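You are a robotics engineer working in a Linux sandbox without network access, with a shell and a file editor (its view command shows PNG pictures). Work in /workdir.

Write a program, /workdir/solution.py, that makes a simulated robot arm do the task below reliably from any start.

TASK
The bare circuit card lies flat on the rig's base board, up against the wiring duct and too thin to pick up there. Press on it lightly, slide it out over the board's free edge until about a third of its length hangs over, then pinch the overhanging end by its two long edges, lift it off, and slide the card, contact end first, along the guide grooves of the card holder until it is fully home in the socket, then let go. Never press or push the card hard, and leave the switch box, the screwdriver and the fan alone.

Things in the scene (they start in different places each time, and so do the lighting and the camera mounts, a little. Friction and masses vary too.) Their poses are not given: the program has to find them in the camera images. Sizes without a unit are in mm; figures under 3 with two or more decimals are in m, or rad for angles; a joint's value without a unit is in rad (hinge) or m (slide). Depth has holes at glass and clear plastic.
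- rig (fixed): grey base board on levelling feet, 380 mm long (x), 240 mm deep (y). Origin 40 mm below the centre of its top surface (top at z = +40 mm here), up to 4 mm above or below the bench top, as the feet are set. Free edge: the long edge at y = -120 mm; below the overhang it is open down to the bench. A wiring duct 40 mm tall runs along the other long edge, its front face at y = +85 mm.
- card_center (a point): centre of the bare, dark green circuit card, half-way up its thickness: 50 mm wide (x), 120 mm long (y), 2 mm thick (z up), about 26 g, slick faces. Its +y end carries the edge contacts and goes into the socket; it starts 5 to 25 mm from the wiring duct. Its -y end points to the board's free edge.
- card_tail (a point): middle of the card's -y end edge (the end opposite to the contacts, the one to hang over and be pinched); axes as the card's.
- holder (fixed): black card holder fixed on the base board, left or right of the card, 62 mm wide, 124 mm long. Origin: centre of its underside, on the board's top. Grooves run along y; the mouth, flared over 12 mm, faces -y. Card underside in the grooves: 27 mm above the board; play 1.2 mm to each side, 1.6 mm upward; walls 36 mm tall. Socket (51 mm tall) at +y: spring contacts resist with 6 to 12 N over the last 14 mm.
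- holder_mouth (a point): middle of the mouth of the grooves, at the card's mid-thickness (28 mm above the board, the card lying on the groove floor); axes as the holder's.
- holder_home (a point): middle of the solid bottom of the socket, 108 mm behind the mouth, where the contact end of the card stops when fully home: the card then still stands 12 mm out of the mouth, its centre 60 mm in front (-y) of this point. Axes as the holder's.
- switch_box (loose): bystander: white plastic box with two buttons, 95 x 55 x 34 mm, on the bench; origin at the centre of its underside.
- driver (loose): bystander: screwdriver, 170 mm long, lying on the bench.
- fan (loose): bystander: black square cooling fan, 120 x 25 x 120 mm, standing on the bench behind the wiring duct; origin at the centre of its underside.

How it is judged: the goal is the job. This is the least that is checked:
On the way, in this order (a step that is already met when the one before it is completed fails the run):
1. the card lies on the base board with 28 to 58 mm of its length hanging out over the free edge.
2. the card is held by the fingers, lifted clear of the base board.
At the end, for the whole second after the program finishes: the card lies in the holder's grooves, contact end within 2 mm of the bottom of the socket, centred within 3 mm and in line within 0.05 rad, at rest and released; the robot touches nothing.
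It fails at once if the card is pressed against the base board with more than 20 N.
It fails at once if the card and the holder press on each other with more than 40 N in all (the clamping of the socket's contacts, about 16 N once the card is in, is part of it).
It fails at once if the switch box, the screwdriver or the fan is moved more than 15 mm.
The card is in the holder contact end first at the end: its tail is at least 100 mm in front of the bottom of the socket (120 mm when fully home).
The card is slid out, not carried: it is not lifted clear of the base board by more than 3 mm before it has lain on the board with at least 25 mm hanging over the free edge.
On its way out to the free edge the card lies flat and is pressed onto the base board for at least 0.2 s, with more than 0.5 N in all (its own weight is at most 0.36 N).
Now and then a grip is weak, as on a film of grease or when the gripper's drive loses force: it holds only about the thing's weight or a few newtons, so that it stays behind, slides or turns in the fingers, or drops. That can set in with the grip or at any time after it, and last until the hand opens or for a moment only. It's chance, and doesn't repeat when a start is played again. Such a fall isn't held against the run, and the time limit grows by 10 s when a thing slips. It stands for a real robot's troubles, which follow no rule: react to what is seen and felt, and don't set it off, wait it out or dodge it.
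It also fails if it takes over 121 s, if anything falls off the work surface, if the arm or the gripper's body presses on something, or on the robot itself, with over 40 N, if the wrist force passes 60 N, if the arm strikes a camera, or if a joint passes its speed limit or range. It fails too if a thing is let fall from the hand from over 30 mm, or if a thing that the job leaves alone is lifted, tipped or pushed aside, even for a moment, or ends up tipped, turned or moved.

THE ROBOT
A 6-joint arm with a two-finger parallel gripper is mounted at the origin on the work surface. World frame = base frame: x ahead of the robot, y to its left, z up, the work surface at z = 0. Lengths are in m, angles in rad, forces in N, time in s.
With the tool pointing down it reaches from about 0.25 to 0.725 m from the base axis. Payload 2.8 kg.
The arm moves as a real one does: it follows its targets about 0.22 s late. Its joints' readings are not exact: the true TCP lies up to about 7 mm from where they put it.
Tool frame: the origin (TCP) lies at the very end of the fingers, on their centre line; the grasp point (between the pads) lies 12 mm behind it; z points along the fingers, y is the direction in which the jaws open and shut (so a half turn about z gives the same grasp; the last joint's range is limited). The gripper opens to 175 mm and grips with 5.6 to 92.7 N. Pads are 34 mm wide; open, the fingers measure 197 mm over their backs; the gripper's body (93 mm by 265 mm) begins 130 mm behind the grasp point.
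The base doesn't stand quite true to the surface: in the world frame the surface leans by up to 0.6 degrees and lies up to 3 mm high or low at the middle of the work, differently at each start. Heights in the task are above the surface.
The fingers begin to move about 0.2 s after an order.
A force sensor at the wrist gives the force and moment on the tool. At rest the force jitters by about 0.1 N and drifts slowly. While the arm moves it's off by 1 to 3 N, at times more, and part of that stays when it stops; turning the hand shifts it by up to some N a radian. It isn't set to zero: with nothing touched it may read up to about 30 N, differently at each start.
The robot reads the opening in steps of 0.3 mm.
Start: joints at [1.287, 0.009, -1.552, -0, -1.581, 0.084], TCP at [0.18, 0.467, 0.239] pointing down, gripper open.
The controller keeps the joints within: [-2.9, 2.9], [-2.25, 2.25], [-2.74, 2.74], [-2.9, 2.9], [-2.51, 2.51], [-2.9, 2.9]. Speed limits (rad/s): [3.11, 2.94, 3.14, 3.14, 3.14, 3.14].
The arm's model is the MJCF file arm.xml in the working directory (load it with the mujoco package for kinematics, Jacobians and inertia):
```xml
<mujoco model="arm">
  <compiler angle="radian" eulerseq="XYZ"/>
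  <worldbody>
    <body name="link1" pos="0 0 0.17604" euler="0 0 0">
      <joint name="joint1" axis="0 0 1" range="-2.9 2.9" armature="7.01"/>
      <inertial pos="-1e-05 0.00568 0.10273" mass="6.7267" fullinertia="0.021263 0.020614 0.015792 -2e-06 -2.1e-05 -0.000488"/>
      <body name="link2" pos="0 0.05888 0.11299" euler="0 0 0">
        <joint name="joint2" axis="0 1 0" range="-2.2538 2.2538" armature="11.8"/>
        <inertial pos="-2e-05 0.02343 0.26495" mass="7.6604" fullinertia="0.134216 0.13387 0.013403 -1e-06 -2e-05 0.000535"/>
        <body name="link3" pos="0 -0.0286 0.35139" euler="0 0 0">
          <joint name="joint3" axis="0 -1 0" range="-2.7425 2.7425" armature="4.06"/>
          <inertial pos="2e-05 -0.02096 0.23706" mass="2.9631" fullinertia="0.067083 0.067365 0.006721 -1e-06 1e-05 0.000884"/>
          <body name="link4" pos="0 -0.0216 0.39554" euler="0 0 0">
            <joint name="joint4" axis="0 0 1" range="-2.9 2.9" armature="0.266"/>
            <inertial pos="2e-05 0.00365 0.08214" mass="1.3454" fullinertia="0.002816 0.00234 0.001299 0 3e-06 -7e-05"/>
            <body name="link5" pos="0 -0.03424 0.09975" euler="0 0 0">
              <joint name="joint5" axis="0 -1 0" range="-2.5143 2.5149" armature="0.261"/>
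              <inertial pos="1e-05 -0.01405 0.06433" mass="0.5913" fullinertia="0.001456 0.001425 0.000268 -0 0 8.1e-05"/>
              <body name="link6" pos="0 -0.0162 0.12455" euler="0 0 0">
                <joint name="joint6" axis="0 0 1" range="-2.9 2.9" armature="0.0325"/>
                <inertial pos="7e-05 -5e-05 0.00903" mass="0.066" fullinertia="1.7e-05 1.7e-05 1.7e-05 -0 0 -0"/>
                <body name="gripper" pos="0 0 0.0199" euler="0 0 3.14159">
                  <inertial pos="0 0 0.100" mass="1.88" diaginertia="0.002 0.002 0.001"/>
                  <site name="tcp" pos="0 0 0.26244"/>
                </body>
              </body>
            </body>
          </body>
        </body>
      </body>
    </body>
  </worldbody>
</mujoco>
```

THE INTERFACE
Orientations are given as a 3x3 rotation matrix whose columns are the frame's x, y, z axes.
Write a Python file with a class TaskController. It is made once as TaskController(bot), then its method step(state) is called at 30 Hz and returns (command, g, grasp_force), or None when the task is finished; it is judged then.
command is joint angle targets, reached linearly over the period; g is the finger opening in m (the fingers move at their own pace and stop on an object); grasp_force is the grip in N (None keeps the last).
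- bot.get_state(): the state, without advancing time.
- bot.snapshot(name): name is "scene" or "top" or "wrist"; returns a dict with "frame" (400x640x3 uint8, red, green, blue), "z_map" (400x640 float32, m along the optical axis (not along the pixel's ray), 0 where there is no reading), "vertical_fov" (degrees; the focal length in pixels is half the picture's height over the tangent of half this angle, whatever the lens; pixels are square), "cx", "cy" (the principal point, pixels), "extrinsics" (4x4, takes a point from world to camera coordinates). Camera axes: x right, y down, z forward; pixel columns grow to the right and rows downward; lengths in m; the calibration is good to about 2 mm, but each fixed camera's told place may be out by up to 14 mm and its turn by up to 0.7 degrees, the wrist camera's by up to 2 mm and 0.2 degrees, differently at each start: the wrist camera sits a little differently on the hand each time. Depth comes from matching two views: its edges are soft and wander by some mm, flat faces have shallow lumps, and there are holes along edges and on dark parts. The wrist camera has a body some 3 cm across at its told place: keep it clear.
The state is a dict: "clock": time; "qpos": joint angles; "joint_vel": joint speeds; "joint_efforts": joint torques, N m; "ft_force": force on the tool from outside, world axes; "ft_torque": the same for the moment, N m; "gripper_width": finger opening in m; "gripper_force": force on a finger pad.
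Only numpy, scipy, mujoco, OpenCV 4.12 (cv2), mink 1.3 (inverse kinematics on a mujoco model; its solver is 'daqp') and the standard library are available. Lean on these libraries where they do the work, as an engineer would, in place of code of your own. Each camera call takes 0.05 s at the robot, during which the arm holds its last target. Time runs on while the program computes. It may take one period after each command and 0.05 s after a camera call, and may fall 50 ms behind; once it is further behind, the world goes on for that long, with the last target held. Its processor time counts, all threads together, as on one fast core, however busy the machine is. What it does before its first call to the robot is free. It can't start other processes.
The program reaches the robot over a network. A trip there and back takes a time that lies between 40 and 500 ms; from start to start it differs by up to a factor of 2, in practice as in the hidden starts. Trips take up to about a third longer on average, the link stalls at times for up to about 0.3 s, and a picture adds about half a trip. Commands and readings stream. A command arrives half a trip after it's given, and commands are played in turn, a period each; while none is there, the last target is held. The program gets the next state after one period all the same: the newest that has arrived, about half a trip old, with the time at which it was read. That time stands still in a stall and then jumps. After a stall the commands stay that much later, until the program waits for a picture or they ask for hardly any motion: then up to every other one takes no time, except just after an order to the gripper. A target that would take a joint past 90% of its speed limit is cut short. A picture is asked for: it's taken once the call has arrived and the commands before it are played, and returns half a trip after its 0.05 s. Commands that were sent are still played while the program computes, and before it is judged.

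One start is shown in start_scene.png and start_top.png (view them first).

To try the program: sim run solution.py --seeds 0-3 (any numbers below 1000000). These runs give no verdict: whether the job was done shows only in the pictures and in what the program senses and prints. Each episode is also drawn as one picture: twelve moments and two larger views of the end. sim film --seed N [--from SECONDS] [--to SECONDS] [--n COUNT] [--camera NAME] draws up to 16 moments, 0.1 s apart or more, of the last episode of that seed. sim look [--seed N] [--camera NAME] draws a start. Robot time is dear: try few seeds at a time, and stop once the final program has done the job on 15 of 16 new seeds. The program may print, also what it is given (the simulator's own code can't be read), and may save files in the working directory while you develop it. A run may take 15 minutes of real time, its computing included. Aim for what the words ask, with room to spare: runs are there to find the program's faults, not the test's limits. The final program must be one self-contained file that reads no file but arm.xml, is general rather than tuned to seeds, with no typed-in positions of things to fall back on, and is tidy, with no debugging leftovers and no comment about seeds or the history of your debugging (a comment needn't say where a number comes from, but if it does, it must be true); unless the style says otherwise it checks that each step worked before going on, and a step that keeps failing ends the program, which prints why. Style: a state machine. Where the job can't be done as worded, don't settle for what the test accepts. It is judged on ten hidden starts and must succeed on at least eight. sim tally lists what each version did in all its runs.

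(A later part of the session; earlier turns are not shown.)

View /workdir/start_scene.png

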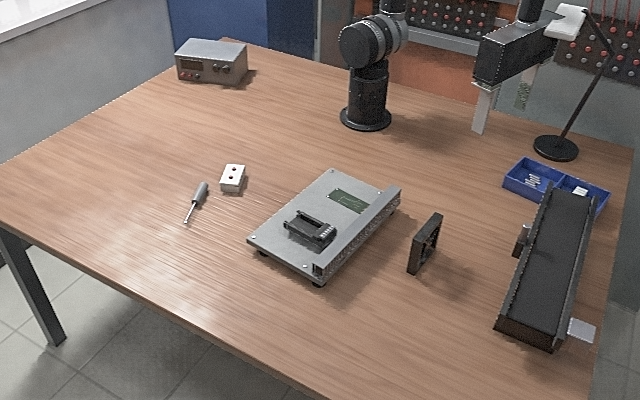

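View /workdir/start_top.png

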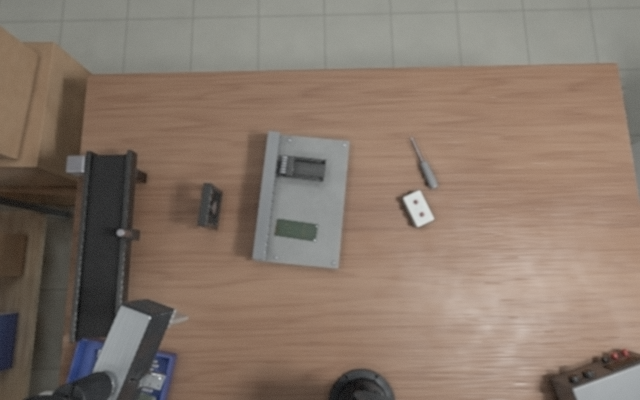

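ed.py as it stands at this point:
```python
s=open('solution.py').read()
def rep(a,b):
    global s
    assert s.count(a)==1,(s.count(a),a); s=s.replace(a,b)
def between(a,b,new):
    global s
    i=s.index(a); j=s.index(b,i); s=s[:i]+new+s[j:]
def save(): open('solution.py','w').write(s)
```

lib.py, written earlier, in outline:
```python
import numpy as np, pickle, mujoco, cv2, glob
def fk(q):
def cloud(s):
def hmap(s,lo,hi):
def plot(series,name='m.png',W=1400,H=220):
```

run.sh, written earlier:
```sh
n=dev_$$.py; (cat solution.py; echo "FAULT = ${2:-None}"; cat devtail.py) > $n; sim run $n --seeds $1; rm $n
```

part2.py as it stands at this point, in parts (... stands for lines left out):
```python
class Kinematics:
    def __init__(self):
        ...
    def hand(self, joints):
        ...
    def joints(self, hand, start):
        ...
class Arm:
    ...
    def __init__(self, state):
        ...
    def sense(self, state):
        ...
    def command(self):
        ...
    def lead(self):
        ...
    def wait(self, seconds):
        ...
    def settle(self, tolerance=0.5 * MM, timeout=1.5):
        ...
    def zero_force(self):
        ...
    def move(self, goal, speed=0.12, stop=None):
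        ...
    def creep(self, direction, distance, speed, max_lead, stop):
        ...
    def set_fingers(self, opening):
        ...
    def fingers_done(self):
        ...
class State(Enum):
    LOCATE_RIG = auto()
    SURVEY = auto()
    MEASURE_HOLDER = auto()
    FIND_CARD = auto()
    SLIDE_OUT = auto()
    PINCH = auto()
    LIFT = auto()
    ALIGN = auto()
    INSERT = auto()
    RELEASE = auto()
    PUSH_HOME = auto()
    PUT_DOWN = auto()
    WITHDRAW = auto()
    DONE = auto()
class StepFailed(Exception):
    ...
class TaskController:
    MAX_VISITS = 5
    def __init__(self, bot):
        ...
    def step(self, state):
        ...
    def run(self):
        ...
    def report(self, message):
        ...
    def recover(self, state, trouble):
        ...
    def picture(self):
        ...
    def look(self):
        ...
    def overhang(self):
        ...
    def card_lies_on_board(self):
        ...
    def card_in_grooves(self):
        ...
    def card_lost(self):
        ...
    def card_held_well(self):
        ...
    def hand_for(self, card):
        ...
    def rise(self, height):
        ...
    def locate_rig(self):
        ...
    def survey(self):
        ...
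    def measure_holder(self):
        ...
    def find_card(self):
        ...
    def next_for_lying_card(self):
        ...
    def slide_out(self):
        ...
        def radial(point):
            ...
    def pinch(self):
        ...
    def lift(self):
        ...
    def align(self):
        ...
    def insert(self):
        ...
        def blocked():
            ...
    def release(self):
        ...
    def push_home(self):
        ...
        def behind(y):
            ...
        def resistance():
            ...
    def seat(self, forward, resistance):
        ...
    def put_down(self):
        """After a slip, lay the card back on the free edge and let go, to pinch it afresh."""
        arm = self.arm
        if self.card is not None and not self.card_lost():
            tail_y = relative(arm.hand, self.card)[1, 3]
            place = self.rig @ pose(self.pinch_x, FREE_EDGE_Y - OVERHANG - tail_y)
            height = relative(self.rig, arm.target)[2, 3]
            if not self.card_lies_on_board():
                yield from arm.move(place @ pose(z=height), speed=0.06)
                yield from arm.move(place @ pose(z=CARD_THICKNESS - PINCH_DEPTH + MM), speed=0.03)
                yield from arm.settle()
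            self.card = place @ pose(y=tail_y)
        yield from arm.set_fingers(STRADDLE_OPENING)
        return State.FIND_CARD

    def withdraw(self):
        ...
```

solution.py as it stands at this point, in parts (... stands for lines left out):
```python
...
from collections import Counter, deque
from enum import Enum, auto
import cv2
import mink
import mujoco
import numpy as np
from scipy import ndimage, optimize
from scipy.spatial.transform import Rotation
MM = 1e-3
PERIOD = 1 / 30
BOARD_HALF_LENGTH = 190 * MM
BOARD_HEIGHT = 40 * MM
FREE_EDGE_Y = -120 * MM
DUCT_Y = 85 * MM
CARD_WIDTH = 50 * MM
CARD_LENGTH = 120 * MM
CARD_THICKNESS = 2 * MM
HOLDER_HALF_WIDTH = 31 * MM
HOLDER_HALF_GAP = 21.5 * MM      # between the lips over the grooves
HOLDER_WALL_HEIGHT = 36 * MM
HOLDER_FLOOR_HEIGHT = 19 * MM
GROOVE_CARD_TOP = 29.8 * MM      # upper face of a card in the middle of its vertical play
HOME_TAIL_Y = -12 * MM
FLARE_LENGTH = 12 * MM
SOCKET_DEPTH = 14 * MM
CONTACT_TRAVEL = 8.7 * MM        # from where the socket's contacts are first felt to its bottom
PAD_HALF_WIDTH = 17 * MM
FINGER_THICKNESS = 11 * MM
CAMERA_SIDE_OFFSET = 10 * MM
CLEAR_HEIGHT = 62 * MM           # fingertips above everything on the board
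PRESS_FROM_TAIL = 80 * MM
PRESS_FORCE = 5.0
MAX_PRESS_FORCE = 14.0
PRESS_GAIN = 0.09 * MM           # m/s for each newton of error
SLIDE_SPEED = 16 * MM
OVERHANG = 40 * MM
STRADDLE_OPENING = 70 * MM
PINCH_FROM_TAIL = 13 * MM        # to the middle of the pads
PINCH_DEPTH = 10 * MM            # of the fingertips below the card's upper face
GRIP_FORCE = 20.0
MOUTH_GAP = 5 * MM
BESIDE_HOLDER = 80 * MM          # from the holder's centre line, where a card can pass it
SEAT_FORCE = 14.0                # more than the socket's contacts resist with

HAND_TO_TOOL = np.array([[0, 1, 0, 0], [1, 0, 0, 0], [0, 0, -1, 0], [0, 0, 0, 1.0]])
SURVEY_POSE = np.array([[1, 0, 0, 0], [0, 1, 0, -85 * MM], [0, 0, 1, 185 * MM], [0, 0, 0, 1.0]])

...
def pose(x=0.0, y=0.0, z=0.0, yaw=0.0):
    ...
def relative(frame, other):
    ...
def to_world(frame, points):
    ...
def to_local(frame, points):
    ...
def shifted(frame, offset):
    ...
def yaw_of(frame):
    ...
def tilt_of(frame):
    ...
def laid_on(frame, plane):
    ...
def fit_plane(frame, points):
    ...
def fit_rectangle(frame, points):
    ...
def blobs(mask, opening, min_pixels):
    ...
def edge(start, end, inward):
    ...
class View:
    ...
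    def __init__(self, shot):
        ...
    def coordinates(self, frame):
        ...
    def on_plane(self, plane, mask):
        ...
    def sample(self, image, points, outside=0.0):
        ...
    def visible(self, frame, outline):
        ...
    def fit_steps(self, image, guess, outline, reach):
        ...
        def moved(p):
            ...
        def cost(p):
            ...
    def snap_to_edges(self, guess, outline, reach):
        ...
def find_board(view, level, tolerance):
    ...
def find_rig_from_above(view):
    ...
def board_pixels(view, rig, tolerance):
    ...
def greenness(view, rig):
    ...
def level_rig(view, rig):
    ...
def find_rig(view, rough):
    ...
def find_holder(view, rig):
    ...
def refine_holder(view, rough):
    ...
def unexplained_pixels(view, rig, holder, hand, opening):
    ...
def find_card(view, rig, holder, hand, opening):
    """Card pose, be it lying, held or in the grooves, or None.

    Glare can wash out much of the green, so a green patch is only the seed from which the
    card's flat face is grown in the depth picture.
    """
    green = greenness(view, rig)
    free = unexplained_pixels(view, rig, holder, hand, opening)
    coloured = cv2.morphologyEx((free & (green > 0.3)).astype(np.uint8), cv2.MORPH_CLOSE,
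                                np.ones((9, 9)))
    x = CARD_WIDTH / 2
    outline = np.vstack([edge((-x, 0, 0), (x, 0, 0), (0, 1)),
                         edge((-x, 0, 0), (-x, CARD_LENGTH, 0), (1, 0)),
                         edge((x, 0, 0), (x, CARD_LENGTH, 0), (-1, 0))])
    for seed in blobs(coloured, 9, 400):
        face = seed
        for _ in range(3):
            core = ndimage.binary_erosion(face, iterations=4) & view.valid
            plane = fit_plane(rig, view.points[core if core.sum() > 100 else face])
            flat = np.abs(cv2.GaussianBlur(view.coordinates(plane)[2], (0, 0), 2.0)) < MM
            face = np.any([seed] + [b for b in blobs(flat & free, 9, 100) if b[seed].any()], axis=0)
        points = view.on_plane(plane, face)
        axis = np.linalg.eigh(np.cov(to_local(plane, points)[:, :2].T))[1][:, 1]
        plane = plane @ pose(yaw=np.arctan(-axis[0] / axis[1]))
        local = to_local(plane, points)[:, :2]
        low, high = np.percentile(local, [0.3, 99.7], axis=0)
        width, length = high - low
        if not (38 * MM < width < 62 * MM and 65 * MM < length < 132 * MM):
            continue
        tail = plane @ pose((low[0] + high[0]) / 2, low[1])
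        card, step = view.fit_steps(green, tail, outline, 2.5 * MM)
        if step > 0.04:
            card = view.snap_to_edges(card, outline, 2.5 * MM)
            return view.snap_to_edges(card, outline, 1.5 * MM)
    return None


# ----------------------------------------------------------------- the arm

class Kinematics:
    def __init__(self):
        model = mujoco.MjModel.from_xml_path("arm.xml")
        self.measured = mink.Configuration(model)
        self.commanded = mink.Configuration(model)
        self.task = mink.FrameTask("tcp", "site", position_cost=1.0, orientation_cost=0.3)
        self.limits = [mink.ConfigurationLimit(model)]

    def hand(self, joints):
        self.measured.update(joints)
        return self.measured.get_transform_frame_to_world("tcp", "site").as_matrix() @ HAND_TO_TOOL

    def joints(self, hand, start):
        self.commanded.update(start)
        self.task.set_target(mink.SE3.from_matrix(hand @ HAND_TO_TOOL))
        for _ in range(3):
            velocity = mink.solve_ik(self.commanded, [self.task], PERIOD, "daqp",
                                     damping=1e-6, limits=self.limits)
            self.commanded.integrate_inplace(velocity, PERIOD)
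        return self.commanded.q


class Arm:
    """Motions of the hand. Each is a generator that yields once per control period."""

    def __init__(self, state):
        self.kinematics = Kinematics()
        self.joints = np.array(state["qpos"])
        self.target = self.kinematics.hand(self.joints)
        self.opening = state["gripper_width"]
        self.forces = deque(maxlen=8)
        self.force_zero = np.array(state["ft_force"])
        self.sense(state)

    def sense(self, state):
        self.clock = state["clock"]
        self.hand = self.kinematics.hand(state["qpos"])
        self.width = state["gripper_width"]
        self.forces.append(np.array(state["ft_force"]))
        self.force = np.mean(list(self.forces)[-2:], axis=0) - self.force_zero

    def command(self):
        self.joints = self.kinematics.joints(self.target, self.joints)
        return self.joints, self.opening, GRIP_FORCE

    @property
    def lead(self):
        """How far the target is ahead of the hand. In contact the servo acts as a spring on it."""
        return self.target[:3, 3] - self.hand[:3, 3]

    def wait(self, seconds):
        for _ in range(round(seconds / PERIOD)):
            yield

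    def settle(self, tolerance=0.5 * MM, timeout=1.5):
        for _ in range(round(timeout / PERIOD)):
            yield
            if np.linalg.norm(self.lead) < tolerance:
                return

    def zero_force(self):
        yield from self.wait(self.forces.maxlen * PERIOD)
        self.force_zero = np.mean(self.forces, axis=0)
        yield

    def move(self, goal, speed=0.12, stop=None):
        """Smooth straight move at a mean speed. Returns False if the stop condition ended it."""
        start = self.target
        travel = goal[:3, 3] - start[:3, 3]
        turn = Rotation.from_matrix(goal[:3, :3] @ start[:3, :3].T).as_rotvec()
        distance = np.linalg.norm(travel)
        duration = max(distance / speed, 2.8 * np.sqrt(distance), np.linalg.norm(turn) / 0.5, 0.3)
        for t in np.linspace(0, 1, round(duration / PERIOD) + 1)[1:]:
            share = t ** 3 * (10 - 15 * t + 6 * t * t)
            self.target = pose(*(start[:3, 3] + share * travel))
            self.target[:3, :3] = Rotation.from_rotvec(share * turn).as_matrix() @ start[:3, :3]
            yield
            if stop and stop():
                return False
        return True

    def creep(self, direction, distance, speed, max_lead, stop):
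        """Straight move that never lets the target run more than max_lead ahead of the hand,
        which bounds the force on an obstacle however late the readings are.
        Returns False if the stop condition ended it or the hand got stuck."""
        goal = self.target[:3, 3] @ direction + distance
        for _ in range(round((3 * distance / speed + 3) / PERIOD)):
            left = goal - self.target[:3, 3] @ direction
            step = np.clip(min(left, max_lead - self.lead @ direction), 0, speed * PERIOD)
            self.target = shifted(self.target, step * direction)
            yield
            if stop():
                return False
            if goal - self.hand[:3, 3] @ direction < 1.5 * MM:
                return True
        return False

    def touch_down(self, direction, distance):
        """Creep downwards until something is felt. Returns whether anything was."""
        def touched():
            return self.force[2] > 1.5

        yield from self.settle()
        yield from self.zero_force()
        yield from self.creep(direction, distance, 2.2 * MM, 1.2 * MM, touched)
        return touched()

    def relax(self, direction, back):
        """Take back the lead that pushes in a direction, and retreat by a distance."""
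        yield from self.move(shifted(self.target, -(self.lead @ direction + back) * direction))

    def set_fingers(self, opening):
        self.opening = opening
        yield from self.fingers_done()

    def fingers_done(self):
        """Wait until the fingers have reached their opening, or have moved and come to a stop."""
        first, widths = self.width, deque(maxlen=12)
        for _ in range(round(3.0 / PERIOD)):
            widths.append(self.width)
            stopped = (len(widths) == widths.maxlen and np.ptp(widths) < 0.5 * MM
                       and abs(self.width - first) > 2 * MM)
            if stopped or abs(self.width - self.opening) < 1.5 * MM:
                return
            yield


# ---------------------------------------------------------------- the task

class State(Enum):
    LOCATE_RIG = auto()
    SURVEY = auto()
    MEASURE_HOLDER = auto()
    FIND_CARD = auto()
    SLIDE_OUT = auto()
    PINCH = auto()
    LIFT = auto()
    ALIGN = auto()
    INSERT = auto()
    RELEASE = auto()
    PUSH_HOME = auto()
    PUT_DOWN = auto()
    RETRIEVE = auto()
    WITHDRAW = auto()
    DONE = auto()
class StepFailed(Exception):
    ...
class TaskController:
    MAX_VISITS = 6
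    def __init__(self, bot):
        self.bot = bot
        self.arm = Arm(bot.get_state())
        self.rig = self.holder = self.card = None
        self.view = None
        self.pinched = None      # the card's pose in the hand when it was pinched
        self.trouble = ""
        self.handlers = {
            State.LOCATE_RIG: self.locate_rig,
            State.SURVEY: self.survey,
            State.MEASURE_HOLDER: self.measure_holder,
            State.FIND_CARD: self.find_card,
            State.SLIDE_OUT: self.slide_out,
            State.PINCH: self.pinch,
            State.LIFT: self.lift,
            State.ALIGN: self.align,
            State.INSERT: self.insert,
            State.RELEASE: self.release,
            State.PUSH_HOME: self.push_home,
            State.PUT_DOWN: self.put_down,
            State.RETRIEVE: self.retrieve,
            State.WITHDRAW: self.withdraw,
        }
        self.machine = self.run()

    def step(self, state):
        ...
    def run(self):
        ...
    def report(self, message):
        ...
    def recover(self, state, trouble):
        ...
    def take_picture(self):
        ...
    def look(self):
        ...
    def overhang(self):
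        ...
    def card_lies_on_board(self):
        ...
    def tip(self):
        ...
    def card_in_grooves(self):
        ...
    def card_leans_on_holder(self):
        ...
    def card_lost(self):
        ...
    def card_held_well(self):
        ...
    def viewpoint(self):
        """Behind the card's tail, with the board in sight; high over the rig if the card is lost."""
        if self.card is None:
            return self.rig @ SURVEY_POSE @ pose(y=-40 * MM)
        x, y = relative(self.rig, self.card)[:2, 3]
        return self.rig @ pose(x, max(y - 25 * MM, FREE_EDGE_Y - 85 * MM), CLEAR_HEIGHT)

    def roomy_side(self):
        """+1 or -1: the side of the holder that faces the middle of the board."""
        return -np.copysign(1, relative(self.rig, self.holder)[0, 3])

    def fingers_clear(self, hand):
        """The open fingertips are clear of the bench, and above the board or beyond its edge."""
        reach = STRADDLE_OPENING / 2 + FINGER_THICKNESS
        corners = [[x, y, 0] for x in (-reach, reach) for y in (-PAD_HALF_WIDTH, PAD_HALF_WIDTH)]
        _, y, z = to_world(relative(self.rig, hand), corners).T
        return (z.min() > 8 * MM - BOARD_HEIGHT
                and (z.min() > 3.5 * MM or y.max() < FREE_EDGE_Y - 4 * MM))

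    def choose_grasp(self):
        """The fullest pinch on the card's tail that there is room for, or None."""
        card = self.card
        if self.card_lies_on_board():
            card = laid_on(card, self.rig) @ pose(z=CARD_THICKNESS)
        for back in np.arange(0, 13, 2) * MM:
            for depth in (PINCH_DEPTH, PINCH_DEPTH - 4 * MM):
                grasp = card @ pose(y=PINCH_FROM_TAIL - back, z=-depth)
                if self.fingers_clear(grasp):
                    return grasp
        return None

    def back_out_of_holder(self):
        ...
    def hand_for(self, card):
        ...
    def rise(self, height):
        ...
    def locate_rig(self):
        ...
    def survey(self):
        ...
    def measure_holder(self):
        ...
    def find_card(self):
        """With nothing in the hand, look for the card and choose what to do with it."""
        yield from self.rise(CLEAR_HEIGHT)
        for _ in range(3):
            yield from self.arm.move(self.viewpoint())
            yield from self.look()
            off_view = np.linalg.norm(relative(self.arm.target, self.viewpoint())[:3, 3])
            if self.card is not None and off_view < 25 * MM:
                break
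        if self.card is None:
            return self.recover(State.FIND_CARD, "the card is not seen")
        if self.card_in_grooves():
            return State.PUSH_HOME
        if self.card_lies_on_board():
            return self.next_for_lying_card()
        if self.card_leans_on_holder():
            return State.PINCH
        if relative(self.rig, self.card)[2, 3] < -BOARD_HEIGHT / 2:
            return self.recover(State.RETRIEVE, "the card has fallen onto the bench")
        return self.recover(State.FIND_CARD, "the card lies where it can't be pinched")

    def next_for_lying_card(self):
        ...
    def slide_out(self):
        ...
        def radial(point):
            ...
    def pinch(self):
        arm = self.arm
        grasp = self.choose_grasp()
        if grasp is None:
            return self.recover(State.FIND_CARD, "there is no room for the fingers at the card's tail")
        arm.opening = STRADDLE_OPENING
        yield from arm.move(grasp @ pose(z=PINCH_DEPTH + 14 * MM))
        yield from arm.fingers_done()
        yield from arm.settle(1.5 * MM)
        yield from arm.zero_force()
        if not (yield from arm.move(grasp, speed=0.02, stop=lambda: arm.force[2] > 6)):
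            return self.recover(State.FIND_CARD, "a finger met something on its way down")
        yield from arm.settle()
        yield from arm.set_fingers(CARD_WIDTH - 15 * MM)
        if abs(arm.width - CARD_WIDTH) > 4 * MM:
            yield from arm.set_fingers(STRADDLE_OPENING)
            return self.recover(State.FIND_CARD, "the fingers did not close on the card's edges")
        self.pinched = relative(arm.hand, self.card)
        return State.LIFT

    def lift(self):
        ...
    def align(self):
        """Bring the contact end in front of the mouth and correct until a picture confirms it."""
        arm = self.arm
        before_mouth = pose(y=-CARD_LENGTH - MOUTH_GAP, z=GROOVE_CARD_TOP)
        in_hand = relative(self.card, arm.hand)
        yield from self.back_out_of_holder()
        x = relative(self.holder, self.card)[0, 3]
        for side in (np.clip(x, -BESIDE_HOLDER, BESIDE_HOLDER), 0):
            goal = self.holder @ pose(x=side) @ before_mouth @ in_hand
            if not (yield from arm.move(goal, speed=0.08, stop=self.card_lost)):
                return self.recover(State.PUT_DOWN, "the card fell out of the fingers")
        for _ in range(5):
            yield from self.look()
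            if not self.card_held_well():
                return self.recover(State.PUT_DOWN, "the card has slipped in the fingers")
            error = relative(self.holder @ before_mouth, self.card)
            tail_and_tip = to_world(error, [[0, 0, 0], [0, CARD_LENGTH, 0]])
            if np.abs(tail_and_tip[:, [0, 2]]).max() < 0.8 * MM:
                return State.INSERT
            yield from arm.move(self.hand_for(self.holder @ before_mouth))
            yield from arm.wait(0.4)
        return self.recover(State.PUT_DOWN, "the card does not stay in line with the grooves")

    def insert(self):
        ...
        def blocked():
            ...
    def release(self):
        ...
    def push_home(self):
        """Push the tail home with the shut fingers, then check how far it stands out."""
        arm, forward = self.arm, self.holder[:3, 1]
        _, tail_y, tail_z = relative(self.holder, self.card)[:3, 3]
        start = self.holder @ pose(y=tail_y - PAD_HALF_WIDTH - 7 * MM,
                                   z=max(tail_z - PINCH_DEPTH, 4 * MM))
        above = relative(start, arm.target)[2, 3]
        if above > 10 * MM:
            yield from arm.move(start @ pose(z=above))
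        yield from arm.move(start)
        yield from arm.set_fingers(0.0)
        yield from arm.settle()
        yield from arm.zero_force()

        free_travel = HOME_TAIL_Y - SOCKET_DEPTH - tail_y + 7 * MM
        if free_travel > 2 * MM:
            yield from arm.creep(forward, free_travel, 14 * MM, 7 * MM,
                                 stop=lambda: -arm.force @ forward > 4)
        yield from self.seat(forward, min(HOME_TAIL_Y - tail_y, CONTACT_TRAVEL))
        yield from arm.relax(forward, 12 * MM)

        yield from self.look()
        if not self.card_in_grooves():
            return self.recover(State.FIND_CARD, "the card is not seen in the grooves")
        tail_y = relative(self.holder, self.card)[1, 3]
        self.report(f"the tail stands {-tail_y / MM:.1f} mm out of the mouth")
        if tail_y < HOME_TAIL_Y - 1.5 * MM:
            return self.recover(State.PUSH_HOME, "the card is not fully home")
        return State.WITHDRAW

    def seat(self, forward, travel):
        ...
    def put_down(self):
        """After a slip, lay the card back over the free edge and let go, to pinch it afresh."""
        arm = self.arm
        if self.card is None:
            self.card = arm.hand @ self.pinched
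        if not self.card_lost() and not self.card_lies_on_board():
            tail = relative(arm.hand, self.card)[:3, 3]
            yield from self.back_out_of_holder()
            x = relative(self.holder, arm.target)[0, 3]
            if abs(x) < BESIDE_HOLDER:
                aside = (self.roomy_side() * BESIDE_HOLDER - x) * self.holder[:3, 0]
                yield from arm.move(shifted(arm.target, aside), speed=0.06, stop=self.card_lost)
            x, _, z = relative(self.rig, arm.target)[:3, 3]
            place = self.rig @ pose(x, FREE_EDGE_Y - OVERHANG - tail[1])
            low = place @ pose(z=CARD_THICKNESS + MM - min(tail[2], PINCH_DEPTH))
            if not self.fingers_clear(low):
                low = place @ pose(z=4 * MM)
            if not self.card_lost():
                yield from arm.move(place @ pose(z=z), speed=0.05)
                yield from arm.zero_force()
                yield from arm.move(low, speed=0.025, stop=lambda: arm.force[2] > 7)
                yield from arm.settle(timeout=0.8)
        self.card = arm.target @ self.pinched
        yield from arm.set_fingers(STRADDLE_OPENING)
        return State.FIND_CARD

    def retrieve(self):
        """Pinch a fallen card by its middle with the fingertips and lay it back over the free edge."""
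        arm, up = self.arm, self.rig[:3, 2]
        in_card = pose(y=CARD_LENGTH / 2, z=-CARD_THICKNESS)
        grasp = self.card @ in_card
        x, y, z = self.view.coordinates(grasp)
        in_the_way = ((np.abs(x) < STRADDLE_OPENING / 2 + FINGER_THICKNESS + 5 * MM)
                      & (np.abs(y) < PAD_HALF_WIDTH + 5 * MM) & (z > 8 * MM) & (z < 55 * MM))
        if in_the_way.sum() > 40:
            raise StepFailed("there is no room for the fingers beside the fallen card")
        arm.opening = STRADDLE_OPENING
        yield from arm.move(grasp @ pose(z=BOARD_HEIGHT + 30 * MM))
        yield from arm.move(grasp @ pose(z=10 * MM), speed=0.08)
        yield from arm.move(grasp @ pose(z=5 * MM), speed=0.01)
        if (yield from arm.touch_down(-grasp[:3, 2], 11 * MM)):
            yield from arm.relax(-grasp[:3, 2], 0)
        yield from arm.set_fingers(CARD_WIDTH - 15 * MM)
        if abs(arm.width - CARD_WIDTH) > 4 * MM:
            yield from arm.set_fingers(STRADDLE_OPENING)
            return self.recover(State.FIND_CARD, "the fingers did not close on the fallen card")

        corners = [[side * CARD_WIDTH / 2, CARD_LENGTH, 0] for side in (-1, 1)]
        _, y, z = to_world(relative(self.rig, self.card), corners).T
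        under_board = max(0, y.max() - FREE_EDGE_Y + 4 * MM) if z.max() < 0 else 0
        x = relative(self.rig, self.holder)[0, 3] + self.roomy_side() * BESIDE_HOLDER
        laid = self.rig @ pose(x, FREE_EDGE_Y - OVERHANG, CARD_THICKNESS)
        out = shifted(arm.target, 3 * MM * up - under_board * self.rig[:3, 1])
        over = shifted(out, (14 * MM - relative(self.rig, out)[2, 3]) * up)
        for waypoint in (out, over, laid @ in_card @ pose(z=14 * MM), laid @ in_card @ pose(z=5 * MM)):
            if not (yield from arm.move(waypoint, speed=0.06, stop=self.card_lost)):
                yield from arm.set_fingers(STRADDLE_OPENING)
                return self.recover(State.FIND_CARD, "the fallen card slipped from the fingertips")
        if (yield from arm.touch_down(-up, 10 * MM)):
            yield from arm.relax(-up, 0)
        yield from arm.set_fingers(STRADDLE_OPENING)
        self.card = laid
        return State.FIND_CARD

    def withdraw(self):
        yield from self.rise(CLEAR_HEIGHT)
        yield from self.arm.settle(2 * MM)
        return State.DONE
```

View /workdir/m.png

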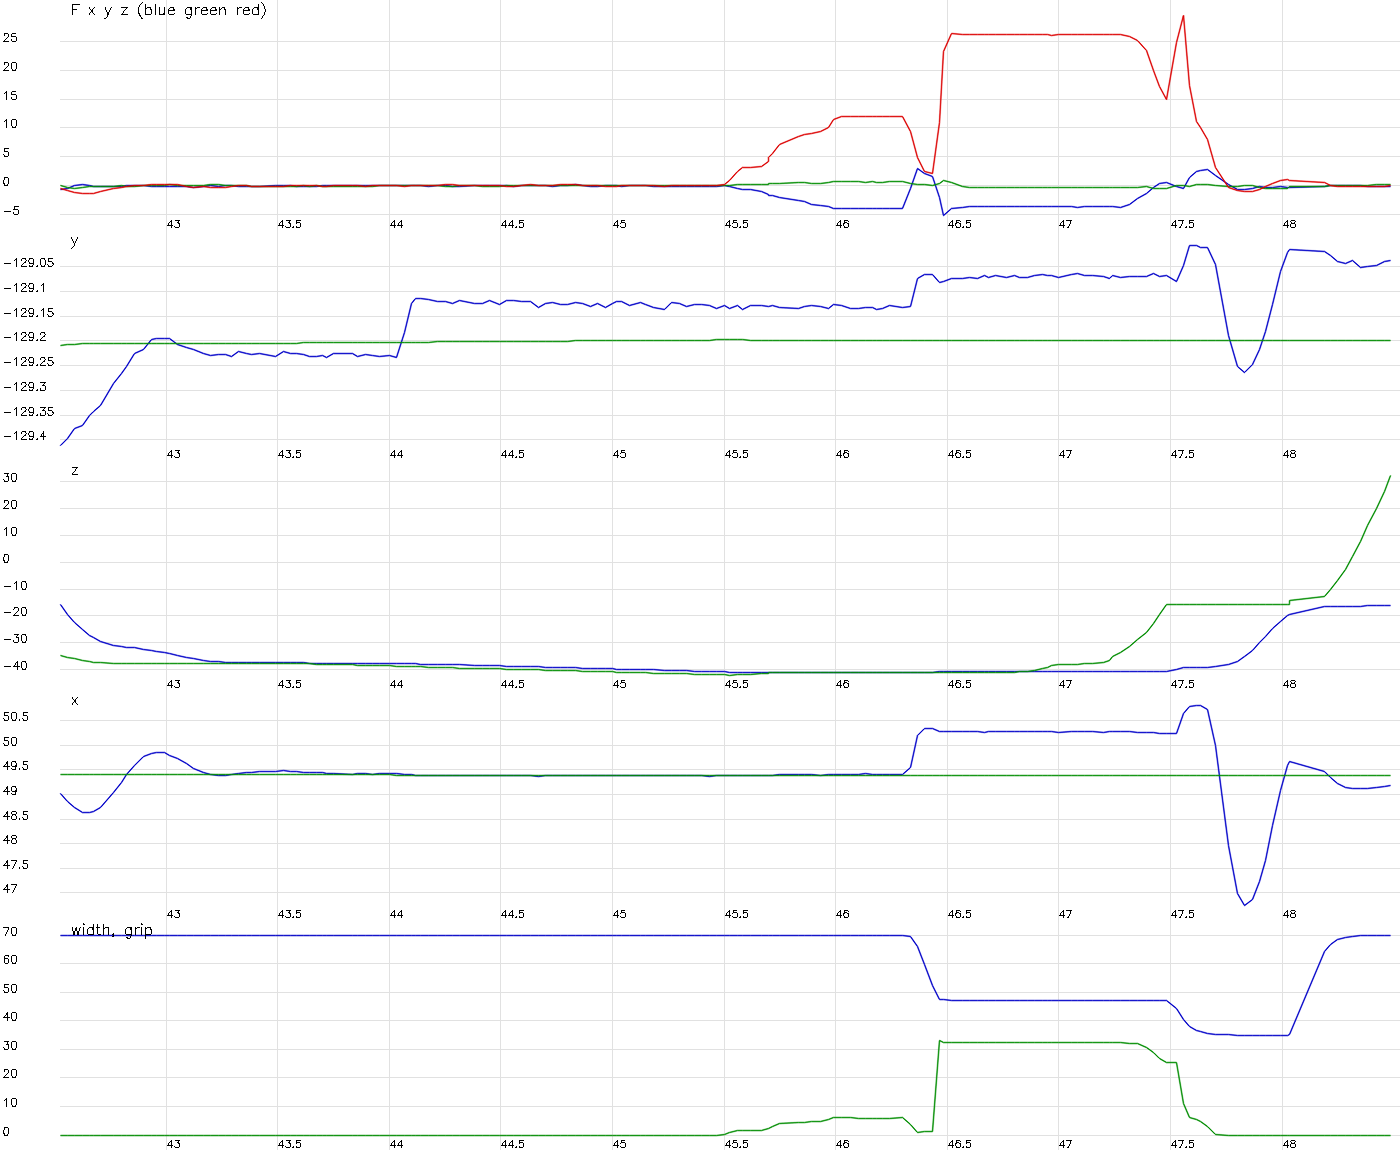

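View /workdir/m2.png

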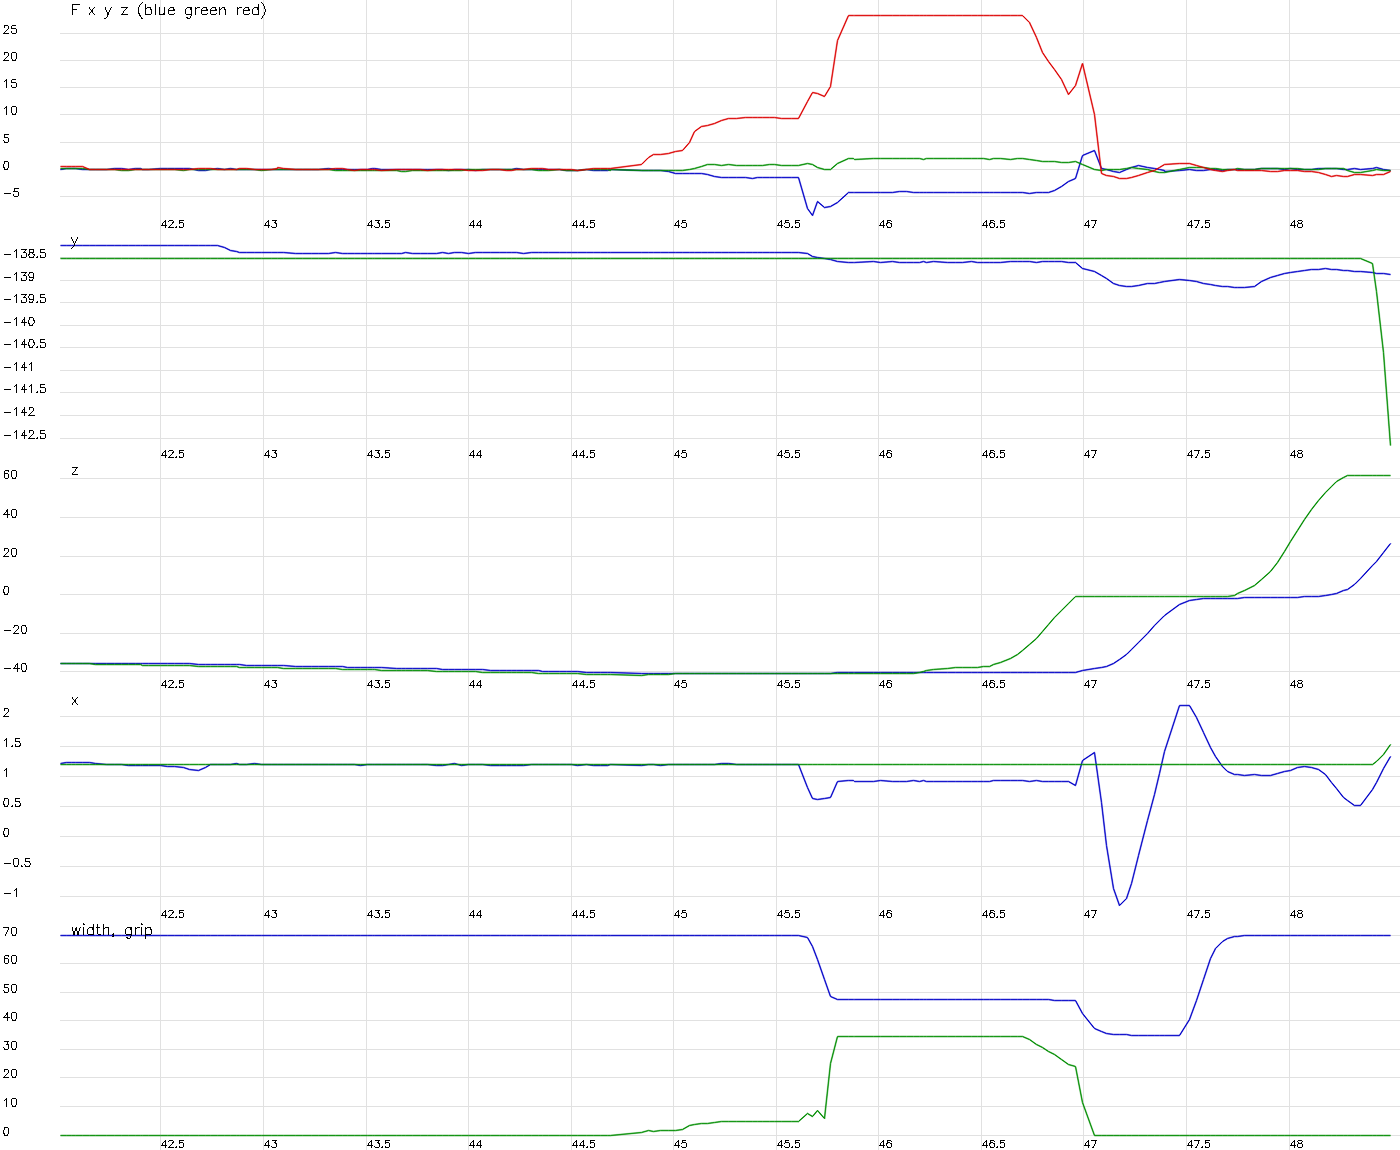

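```bash
cd /workdir; python - <<'E'
from ed import *
between("    def retrieve(self)","    def withdraw","")
rep("    RETRIEVE = auto()\n","")
rep("            State.RETRIEVE: self.retrieve,\n","")
rep('''            return self.recover(State.RETRIEVE, "the card has fallen onto the bench")''','''            raise StepFailed("the card has fallen onto the bench, where it is too thin to pick up")''')
rep("PINCH_DEPTH = 10 * MM            # of the fingertips below the card's upper face\n","PINCH_DEPTH = 22 * MM            # of the fingertips below the card: a slipping card stays between them\nPUSH_DEPTH = 10 * MM\n")
rep("max(tail_z - PINCH_DEPTH, 4 * MM)","max(tail_z - PUSH_DEPTH, 5 * MM)")
rep("for depth in (PINCH_DEPTH, PINCH_DEPTH - 4 * MM):","for depth in np.linspace(PINCH_DEPTH, 7 * MM, 4):")
rep("grasp @ pose(z=PINCH_DEPTH + 14 * MM))","grasp @ pose(z=PINCH_DEPTH + 10 * MM))")
rep("arm.move(grasp, speed=0.02,","arm.move(grasp, speed=0.022,")
rep("MOUTH_GAP = 5 * MM","MOUTH_GAP = 4 * MM")
rep("            tail = relative(arm.hand, self.card)[:3, 3]\n","""            in_hand = relative(arm.hand, self.card)
            tail_y = in_hand[1, 3]
            depth = to_world(in_hand, [0, -tail_y, 0])[2]
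""")
rep("OVERHANG - tail[1])","OVERHANG - tail_y)")
rep("pose(z=CARD_THICKNESS + MM - min(tail[2], PINCH_DEPTH))","pose(z=CARD_THICKNESS + 1.5 * MM - depth)")
rep("""                aside = (self.roomy_side() * BESIDE_HOLDER - x)""","""                side = -np.copysign(1, relative(self.rig, self.holder)[0, 3])
                aside = (side * BESIDE_HOLDER - x)""")
between("    def roomy_side","    def fingers_clear","")
rep("""            if not (yield from arm.move(goal, speed=0.08, stop=self.card_lost)):""","""            if not (yield from arm.move(goal, speed=0.08, stop=self.card_lost)):""")
save()
E
cat > summ.py <<'E'
from lib import *; import sys
for f in sys.argv[1:]:
    pics,log,msgs=pickle.load(open(f,'rb')); t=np.array([l[0]['clock'] for l in log]); F=np.array([l[3] for l in log]); H=log[-1][5]; F=F@H[:3,:3]; g=np.array([l[0]['gripper_force'] for l in log])
    st=[(a,m) for a,m in msgs if m.isupper()]+[(999,'')]; out=[]
    for (a,m),(b,_) in zip(st,st[1:]):
        k=(t>=a+(0 if m=='LIFT' else 1))&(t<b+.5)
        if m in('SLIDE_OUT','LIFT','ALIGN','INSERT','PUSH_HOME','PUT_DOWN') and k.any(): out.append(f"{m[:5]} {np.round(abs(F[k]).max(0),1).tolist()}"+(f" g{g[k&(t<b)].min():.0f}" if m in('LIFT','ALIGN','INSERT') else ''))
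    print(f[4:-3],' | '.join(out))
E
sh run.sh 20-27 > o.txt; grep -v "pic [23] \|LOCATE\|SURVEY\|MEASURE\|drawn" o.txt; python summ.py $(grep saved o.txt | awk '{print $2}')
```

```text
seed 20: ran (74.04 s, 1.21 s of it while the program computed)
  peaks (forces smoothed over 0.04 s; joint_speed as a share of its limit): {'wrist_N': 10.15, 'joint_speed': 0.36}
  printed:
       6.3 s  the card's overhang is -66 mm
       6.3 s  SLIDE_OUT
      20.7 s  FIND_CARD
      23.3 s  the card's overhang is 42 mm
      23.3 s  PINCH
      27.7 s  LIFT
          pic 4 in holder [-166.2, -111.0, 30.7, -1.9, -0.9, 71.6] in hand [-0.1, -12.4, 21.9, -0.2, -1.1, 0.1] w 49.6
      29.6 s  ALIGN
          pic 5 in holder [-0.0, -123.6, 31.1, -155.2, -10.2, 1.8] in hand [-0.1, -12.0, 22.9, -156.1, -11.5, 1.9] w 49.6
      32.9 s  the card has slipped in the fingers
      32.9 s  PUT_DOWN
      37.1 s  FIND_CARD
          pic 6 in holder [-79.9, -108.4, 2.0, -0.4, -1.7, 18.4] in hand [0.1, 25.4, -59.5, -0.1, -1.6, 0.2] w 70.1
      39.5 s  the card's overhang is 41 mm
      39.5 s  PINCH
      43.8 s  LIFT
          pic 7 in holder [-80.1, -108.6, 29.8, -2.1, 0.3, 19.1] in hand [-0.1, -12.9, 22.0, -1.9, 0.3, 1.3] w 49.6
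      45.5 s  ALIGN
          pic 8 in holder [-0.0, -124.0, 30.5, 0.8, -0.6, 0.0] in hand [-0.1, -12.9, 22.1, -1.4, 0.1, 1.3] w 49.6
          pic 9 in holder [-0.2, -124.0, 29.6, 0.6, 1.1, 0.2] in hand [-0.0, -12.9, 22.0, -1.6, 0.5, 1.8] w 49.6
      49.1 s  INSERT
          pic 10 in holder [-0.0, -98.1, 29.5, -1.2, -0.5, -0.6] in hand [-0.1, -13.0, 22.0, -1.8, -0.7, 0.7] w 49.6
      57.0 s  RELEASE
          pic 11 in holder [0.2, -36.3, 29.0, -0.2, 0.1, -13.1] in hand [0.2, 24.6, 21.6, -0.4, -0.4, -12.5] w 70.1
      58.9 s  PUSH_HOME
          pic 12 in holder [0.2, -11.3, 29.0, 0.5, 0.4, 0.3] in hand [0.2, 27.3, 10.1, 0.4, 0.3, 0.3] w 0.3
      71.5 s  the tail stands 11.3 mm out of the mouth
      71.5 s  WITHDRAW
      72.5 s  done
    saved d/r_20624.pk
seed 21: ran (76.14 s, 0.92 s of it while the program computed)
  peaks (forces smoothed over 0.04 s; joint_speed as a share of its limit): {'wrist_N': 10.08, 'joint_speed': 0.33}
  printed:
       6.8 s  the card's overhang is -77 mm
       6.8 s  SLIDE_OUT
      22.8 s  FIND_CARD
      25.6 s  the card's overhang is 40 mm
      25.6 s  PINCH
      30.1 s  LIFT
          pic 4 in holder [-178.0, -107.4, 31.5, -95.8, 21.1, -53.3] in hand [0.5, -12.5, 21.8, -95.6, 18.0, 1.7] w 49.6
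      32.0 s  the card did not come up level in the fingers
      32.0 s  PUT_DOWN
      34.9 s  FIND_CARD
          pic 5 in holder [-177.1, -108.5, 3.9, 0.2, -2.4, -14.9] in hand [0.9, 24.8, -59.7, -0.1, -2.6, 2.9] w 70.1
      37.5 s  the card's overhang is 41 mm
      37.5 s  PINCH
      42.0 s  LIFT
          pic 6 in holder [-176.9, -108.0, 31.2, -1.3, 1.0, -8.2] in hand [0.2, -12.5, 21.4, -0.3, 0.7, 6.8] w 49.6
      44.0 s  ALIGN
          pic 7 in holder [0.0, -124.0, 30.2, -0.1, 0.6, -0.6] in hand [0.3, -12.5, 21.5, -0.6, 1.1, 6.2] w 49.6
      47.5 s  INSERT
          pic 8 in holder [0.1, -98.0, 30.1, 0.9, -2.7, -3.9] in hand [0.3, -12.5, 21.4, -0.6, -2.1, 2.9] w 49.6
      56.7 s  RELEASE
          pic 9 in holder [0.7, -36.2, 28.9, 0.6, 0.4, -5.4] in hand [0.9, 24.8, 20.2, 0.2, 1.0, 1.2] w 70.1
      59.1 s  PUSH_HOME
          pic 10 in holder [-1.7, -12.4, 28.9, 0.1, -2.7, 13.3] in hand [-1.7, 28.1, 10.0, 0.3, -2.7, 13.4] w 0.3
      73.4 s  the tail stands 12.4 mm out of the mouth
      73.4 s  WITHDRAW
      74.5 s  done
    saved d/r_20631.pk
seed 22: ran (64.68 s, 0.8 s of it while the program computed)
  peaks (forces smoothed over 0.04 s; joint_speed as a share of its limit): {'wrist_N': 10.67, 'joint_speed': 0.38}
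  printed:
       7.2 s  the card's overhang is -78 mm
       7.2 s  SLIDE_OUT
      21.9 s  FIND_CARD
      24.8 s  the card's overhang is 41 mm
      24.8 s  PINCH
      29.4 s  LIFT
          pic 4 in holder [-144.5, -115.2, 30.8, -1.8, -0.4, 100.0] in hand [1.0, -12.6, 21.8, -0.3, -1.2, 9.5] w 49.2
      31.4 s  ALIGN
          pic 5 in holder [-0.4, -123.8, 30.1, -0.1, 0.3, -5.0] in hand [0.5, -12.4, 21.9, -0.6, -0.7, 4.5] w 49.2
      34.6 s  INSERT
          pic 6 in holder [-0.7, -98.0, 29.9, 1.1, 0.3, -11.7] in hand [0.3, -12.4, 21.8, 0.2, -0.9, -2.1] w 49.2
      44.1 s  RELEASE
          pic 7 in holder [-0.6, -35.8, 29.0, 0.5, -0.2, -23.5] in hand [0.4, 25.3, 20.8, 0.6, -1.5, -14.1] w 70.1
      46.6 s  PUSH_HOME
          pic 8 in holder [-1.9, -12.2, 29.0, 0.4, -1.0, 9.0] in hand [-1.8, 27.1, 10.0, 0.9, -1.1, 9.0] w 0.3
      61.9 s  the tail stands 12.2 mm out of the mouth
      61.9 s  WITHDRAW
      63.0 s  done
    saved d/r_20630.pk
seed 23: ran (67.89 s, 0.86 s of it while the program computed)
  peaks (forces smoothed over 0.04 s; joint_speed as a share of its limit): {'wrist_N': 10.52, 'joint_speed': 0.33}
  printed:
       6.7 s  the card's overhang is -68 mm
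       6.7 s  SLIDE_OUT
      25.8 s  FIND_CARD
      28.7 s  the card's overhang is 40 mm
      28.7 s  PINCH
      33.2 s  LIFT
          pic 4 in holder [166.9, -110.0, 27.2, -3.3, -1.2, -11.3] in hand [0.3, -12.4, 21.4, -1.3, -1.3, 8.6] w 49.6
      35.1 s  ALIGN
          pic 5 in holder [-0.1, -124.0, 30.3, 2.1, -0.1, -1.2] in hand [0.2, -12.4, 21.4, -1.1, -1.1, 7.5] w 49.6
      38.5 s  INSERT
          pic 6 in holder [0.1, -98.0, 30.5, -1.4, 0.5, 0.7] in hand [0.3, -12.3, 21.5, -3.3, -0.4, 9.4] w 49.6
      48.0 s  RELEASE
          pic 7 in holder [0.4, -36.3, 28.8, -0.2, -1.3, -9.5] in hand [0.7, 25.0, 19.9, -0.7, -2.2, -1.6] w 70.1
      50.2 s  PUSH_HOME
          pic 8 in holder [0.7, -10.9, 28.8, -0.5, 1.0, -12.6] in hand [0.7, 27.1, 10.1, 0.1, 0.9, -12.6] w 0.3
      65.1 s  the tail stands 10.9 mm out of the mouth
      65.1 s  WITHDRAW
      66.3 s  done
    saved d/r_20627.pk
seed 24: ran (64.63 s, 0.83 s of it while the program computed)
  peaks (forces smoothed over 0.04 s; joint_speed as a share of its limit): {'wrist_N': 11.31, 'joint_speed': 0.37}
  printed:
       6.8 s  the card's overhang is -75 mm
       6.8 s  SLIDE_OUT
      22.8 s  FIND_CARD
      26.4 s  the card's overhang is 39 mm
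      26.4 s  PINCH
      31.1 s  LIFT
          pic 4 in holder [165.8, -105.6, 28.6, -2.6, 0.5, -48.7] in hand [-2.0, -13.0, 22.1, 0.1, 0.8, -13.9] w 48.9
      33.1 s  ALIGN
          pic 5 in holder [0.0, -124.0, 29.8, 1.2, -1.6, -0.2] in hand [-1.9, -13.1, 22.2, -0.4, -0.8, -14.1] w 48.9
      36.6 s  INSERT
          pic 6 in holder [-0.6, -97.9, 29.8, 0.7, -0.6, -9.8] in hand [-2.6, -12.8, 22.2, -0.2, 0.5, -23.7] w 48.9
      46.2 s  RELEASE
          pic 7 in holder [0.5, -35.8, 29.1, 0.7, -1.0, -9.5] in hand [-1.2, 25.3, 21.6, 0.1, -0.8, -23.8] w 70.1
      48.6 s  PUSH_HOME
          pic 8 in holder [0.2, -11.3, 29.1, 0.3, -2.9, 14.8] in hand [0.3, 29.1, 10.0, 1.4, -3.0, 14.8] w 0.3
      61.9 s  the tail stands 11.3 mm out of the mouth
      61.9 s  WITHDRAW
      63.0 s  done
    saved d/r_22329.pk
seed 25: ran (72.63 s, 1.02 s of it while the program computed)
  peaks (forces smoothed over 0.04 s; joint_speed as a share of its limit): {'wrist_N': 10.36, 'joint_speed': 0.36}
  printed:
       6.2 s  the card's overhang is -63 mm
       6.2 s  SLIDE_OUT
      22.6 s  FIND_CARD
      25.3 s  the card's overhang is 39 mm
      25.3 s  PINCH
      29.6 s  LIFT
          pic 4 in holder [161.4, -109.0, 27.6, -59.1, -3.1, -1.3] in hand [-1.5, -12.0, 21.0, -56.2, -3.7, 2.8] w 49.6
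      31.3 s  the card did not come up level in the fingers
      31.3 s  PUT_DOWN
      34.1 s  FIND_CARD
          pic 5 in holder [161.3, -111.3, 0.7, -1.5, 3.5, -33.1] in hand [-1.1, 25.4, -59.8, -1.0, 3.2, 4.8] w 70.1
      36.7 s  the card's overhang is 41 mm
      36.7 s  PINCH
      41.0 s  LIFT
          pic 6 in holder [159.6, -110.6, 28.1, -3.0, 2.6, -45.6] in hand [-1.7, -12.4, 21.6, -1.9, 2.2, -12.5] w 49.6
      42.7 s  ALIGN
          pic 7 in holder [-0.0, -124.1, 29.9, 3.1, 0.8, -1.2] in hand [-1.7, -12.4, 21.6, -1.5, 3.5, -13.7] w 49.6
      45.6 s  INSERT
          pic 8 in holder [0.2, -98.0, 30.3, 1.2, -0.4, 4.8] in hand [-1.4, -12.4, 21.8, -1.7, 2.0, -7.5] w 49.6
      54.3 s  RELEASE
          pic 9 in holder [0.1, -36.2, 28.9, 0.2, 1.7, -11.8] in hand [-1.8, 24.7, 20.6, -2.3, 4.2, -24.7] w 70.1
      56.3 s  PUSH_HOME
          pic 10 in holder [-0.3, -12.7, 29.0, -0.8, 1.7, -1.8] in hand [-0.4, 26.7, 10.4, 0.0, 0.8, -2.0] w 0.3
      70.0 s  the tail stands 12.7 mm out of the mouth
      70.0 s  WITHDRAW
      71.1 s  done
    saved d/r_22375.pk
seed 26: ran (62.06 s, 0.74 s of it while the program computed)
  peaks (forces smoothed over 0.04 s; joint_speed as a share of its limit): {'wrist_N': 10.14, 'joint_speed': 0.38}
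  printed:
       6.6 s  the card's overhang is -73 mm
       6.6 s  SLIDE_OUT
      21.8 s  FIND_CARD
      24.6 s  the card's overhang is 42 mm
      24.6 s  PINCH
      29.2 s  LIFT
          pic 4 in holder [-161.6, -105.7, 30.5, -3.6, 2.1, -31.2] in hand [-0.6, -12.8, 22.0, -1.7, 2.0, -3.0] w 49.2
      31.1 s  ALIGN
          pic 5 in holder [0.1, -124.0, 30.0, 2.1, -2.4, 2.3] in hand [-0.5, -12.8, 22.1, -2.4, -0.9, -0.7] w 49.2
      34.5 s  INSERT
          pic 6 in holder [0.1, -98.2, 29.8, 2.4, -2.1, -0.5] in hand [-0.5, -12.9, 22.0, -1.2, -0.8, -3.5] w 49.2
      43.2 s  RELEASE
          pic 7 in holder [0.4, -36.2, 28.9, 1.4, 1.9, -7.6] in hand [-0.4, 24.9, 21.3, -1.8, 3.5, -10.9] w 70.1
      45.4 s  PUSH_HOME
          pic 8 in holder [-0.5, -11.8, 29.0, 0.8, -0.2, 18.3] in hand [-0.9, 25.5, 10.2, 1.2, 0.3, 18.3] w 0.3
      59.3 s  the tail stands 11.8 mm out of the mouth
      59.3 s  WITHDRAW
      60.5 s  done
    saved d/r_22631.pk
seed 27: ran (71.32 s, 1.23 s of it while the program computed)
  peaks (forces smoothed over 0.04 s; joint_speed as a share of its limit): {'wrist_N': 10.4, 'joint_speed': 0.35}
  printed:
       6.3 s  the card's overhang is -76 mm
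       6.3 s  SLIDE_OUT
      23.6 s  FIND_CARD
      26.4 s  the card's overhang is 39 mm
      26.4 s  PINCH
      30.6 s  LIFT
          pic 4 in holder [153.5, -105.1, 27.8, -70.6, 25.2, -4.0] in hand [0.7, -11.9, 21.8, -68.6, 25.1, -7.9] w 49.6
      32.4 s  the card did not come up level in the fingers
      32.4 s  PUT_DOWN
      35.2 s  FIND_CARD
          pic 5 in holder [155.0, -107.8, 0.3, -1.7, -1.3, 40.3] in hand [1.6, 25.2, -59.8, 0.0, -1.2, -0.2] w 70.1
      38.3 s  the card's overhang is 41 mm
      38.3 s  PINCH
      42.5 s  LIFT
          pic 6 in holder [155.9, -106.7, 27.4, -2.2, 0.4, 54.3] in hand [1.0, -12.1, 21.5, 0.2, 0.1, 13.8] w 49.6
      44.2 s  ALIGN
          pic 7 in holder [0.3, -124.1, 30.1, 2.1, -2.2, 1.7] in hand [1.2, -12.2, 21.5, 0.4, -2.1, 15.6] w 49.6
      47.3 s  INSERT
          pic 8 in holder [0.3, -98.0, 30.3, 1.2, -0.9, 5.0] in hand [1.2, -12.2, 21.6, 0.6, -0.5, 18.9] w 49.6
      55.2 s  RELEASE
          pic 9 in holder [0.6, -36.0, 29.0, 0.1, -0.7, 7.4] in hand [1.9, 25.0, 20.4, 0.8, -1.1, 20.5] w 70.1
      57.1 s  PUSH_HOME
          pic 10 in holder [0.5, -13.0, 29.0, -0.1, -0.0, 8.6] in hand [0.6, 27.5, 10.1, 0.2, -0.2, 8.6] w 0.3
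      68.7 s  the tail stands 13.0 mm out of the mouth
      68.7 s  WITHDRAW
      69.8 s  done
    saved d/r_22676.pk
8 run
20624 SLIDE [1.5, 2.5, 7.2] | LIFT [0.8, 0.5, 1.5] g20 | ALIGN [1.3, 1.0, 1.1] g3 | PUT_D [1.0, 1.1, 2.0] | LIFT [0.6, 0.4, 1.3] g20 | ALIGN [0.9, 0.6, 0.8] g20 | INSER [0.4, 0.3, 0.5] g20 | PUSH_ [1.1, 10.0, 2.3]
20631 SLIDE [1.6, 3.0, 7.8] | LIFT [0.6, 0.3, 1.3] g4 | PUT_D [0.5, 0.8, 2.4] | LIFT [0.5, 0.5, 1.4] g20 | ALIGN [1.2, 0.9, 0.8] g20 | INSER [0.6, 0.3, 0.4] g20 | PUSH_ [0.8, 10.3, 1.1]
20630 SLIDE [1.9, 3.2, 8.7] | LIFT [0.5, 0.2, 1.5] g20 | ALIGN [1.2, 0.6, 0.8] g20 | INSER [0.4, 0.6, 0.4] g20 | PUSH_ [0.5, 10.7, 0.7]
20627 SLIDE [1.5, 2.7, 6.8] | LIFT [0.6, 0.4, 1.5] g20 | ALIGN [1.4, 0.6, 1.1] g20 | INSER [0.4, 0.5, 0.5] g20 | PUSH_ [0.5, 10.5, 2.2]
22329 SLIDE [1.2, 2.9, 7.2] | LIFT [0.8, 0.3, 1.6] g20 | ALIGN [1.1, 1.0, 1.2] g20 | INSER [0.4, 0.5, 0.5] g20 | PUSH_ [0.4, 11.4, 1.3]
22375 SLIDE [1.9, 2.7, 6.8] | LIFT [0.4, 0.5, 1.4] g2 | PUT_D [0.7, 0.7, 2.1] | LIFT [0.6, 0.3, 1.5] g20 | ALIGN [1.3, 0.6, 1.0] g20 | INSER [0.4, 0.5, 0.3] g20 | PUSH_ [0.5, 10.2, 3.2]
22631 SLIDE [1.7, 3.0, 8.5] | LIFT [0.3, 0.4, 0.9] g20 | ALIGN [1.1, 0.8, 1.0] g20 | INSER [0.4, 0.3, 0.4] g20 | PUSH_ [0.3, 10.3, 0.9]
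22676 SLIDE [1.6, 2.4, 7.2] | LIFT [0.5, 0.3, 1.4] g20 | PUT_D [0.6, 0.5, 2.0] | LIFT [0.3, 0.4, 1.2] g20 | ALIGN [0.8, 0.9, 0.5] g20 | INSER [0.4, 0.4, 0.4] g20 | PUSH_ [0.8, 10.4, 1.3]
```

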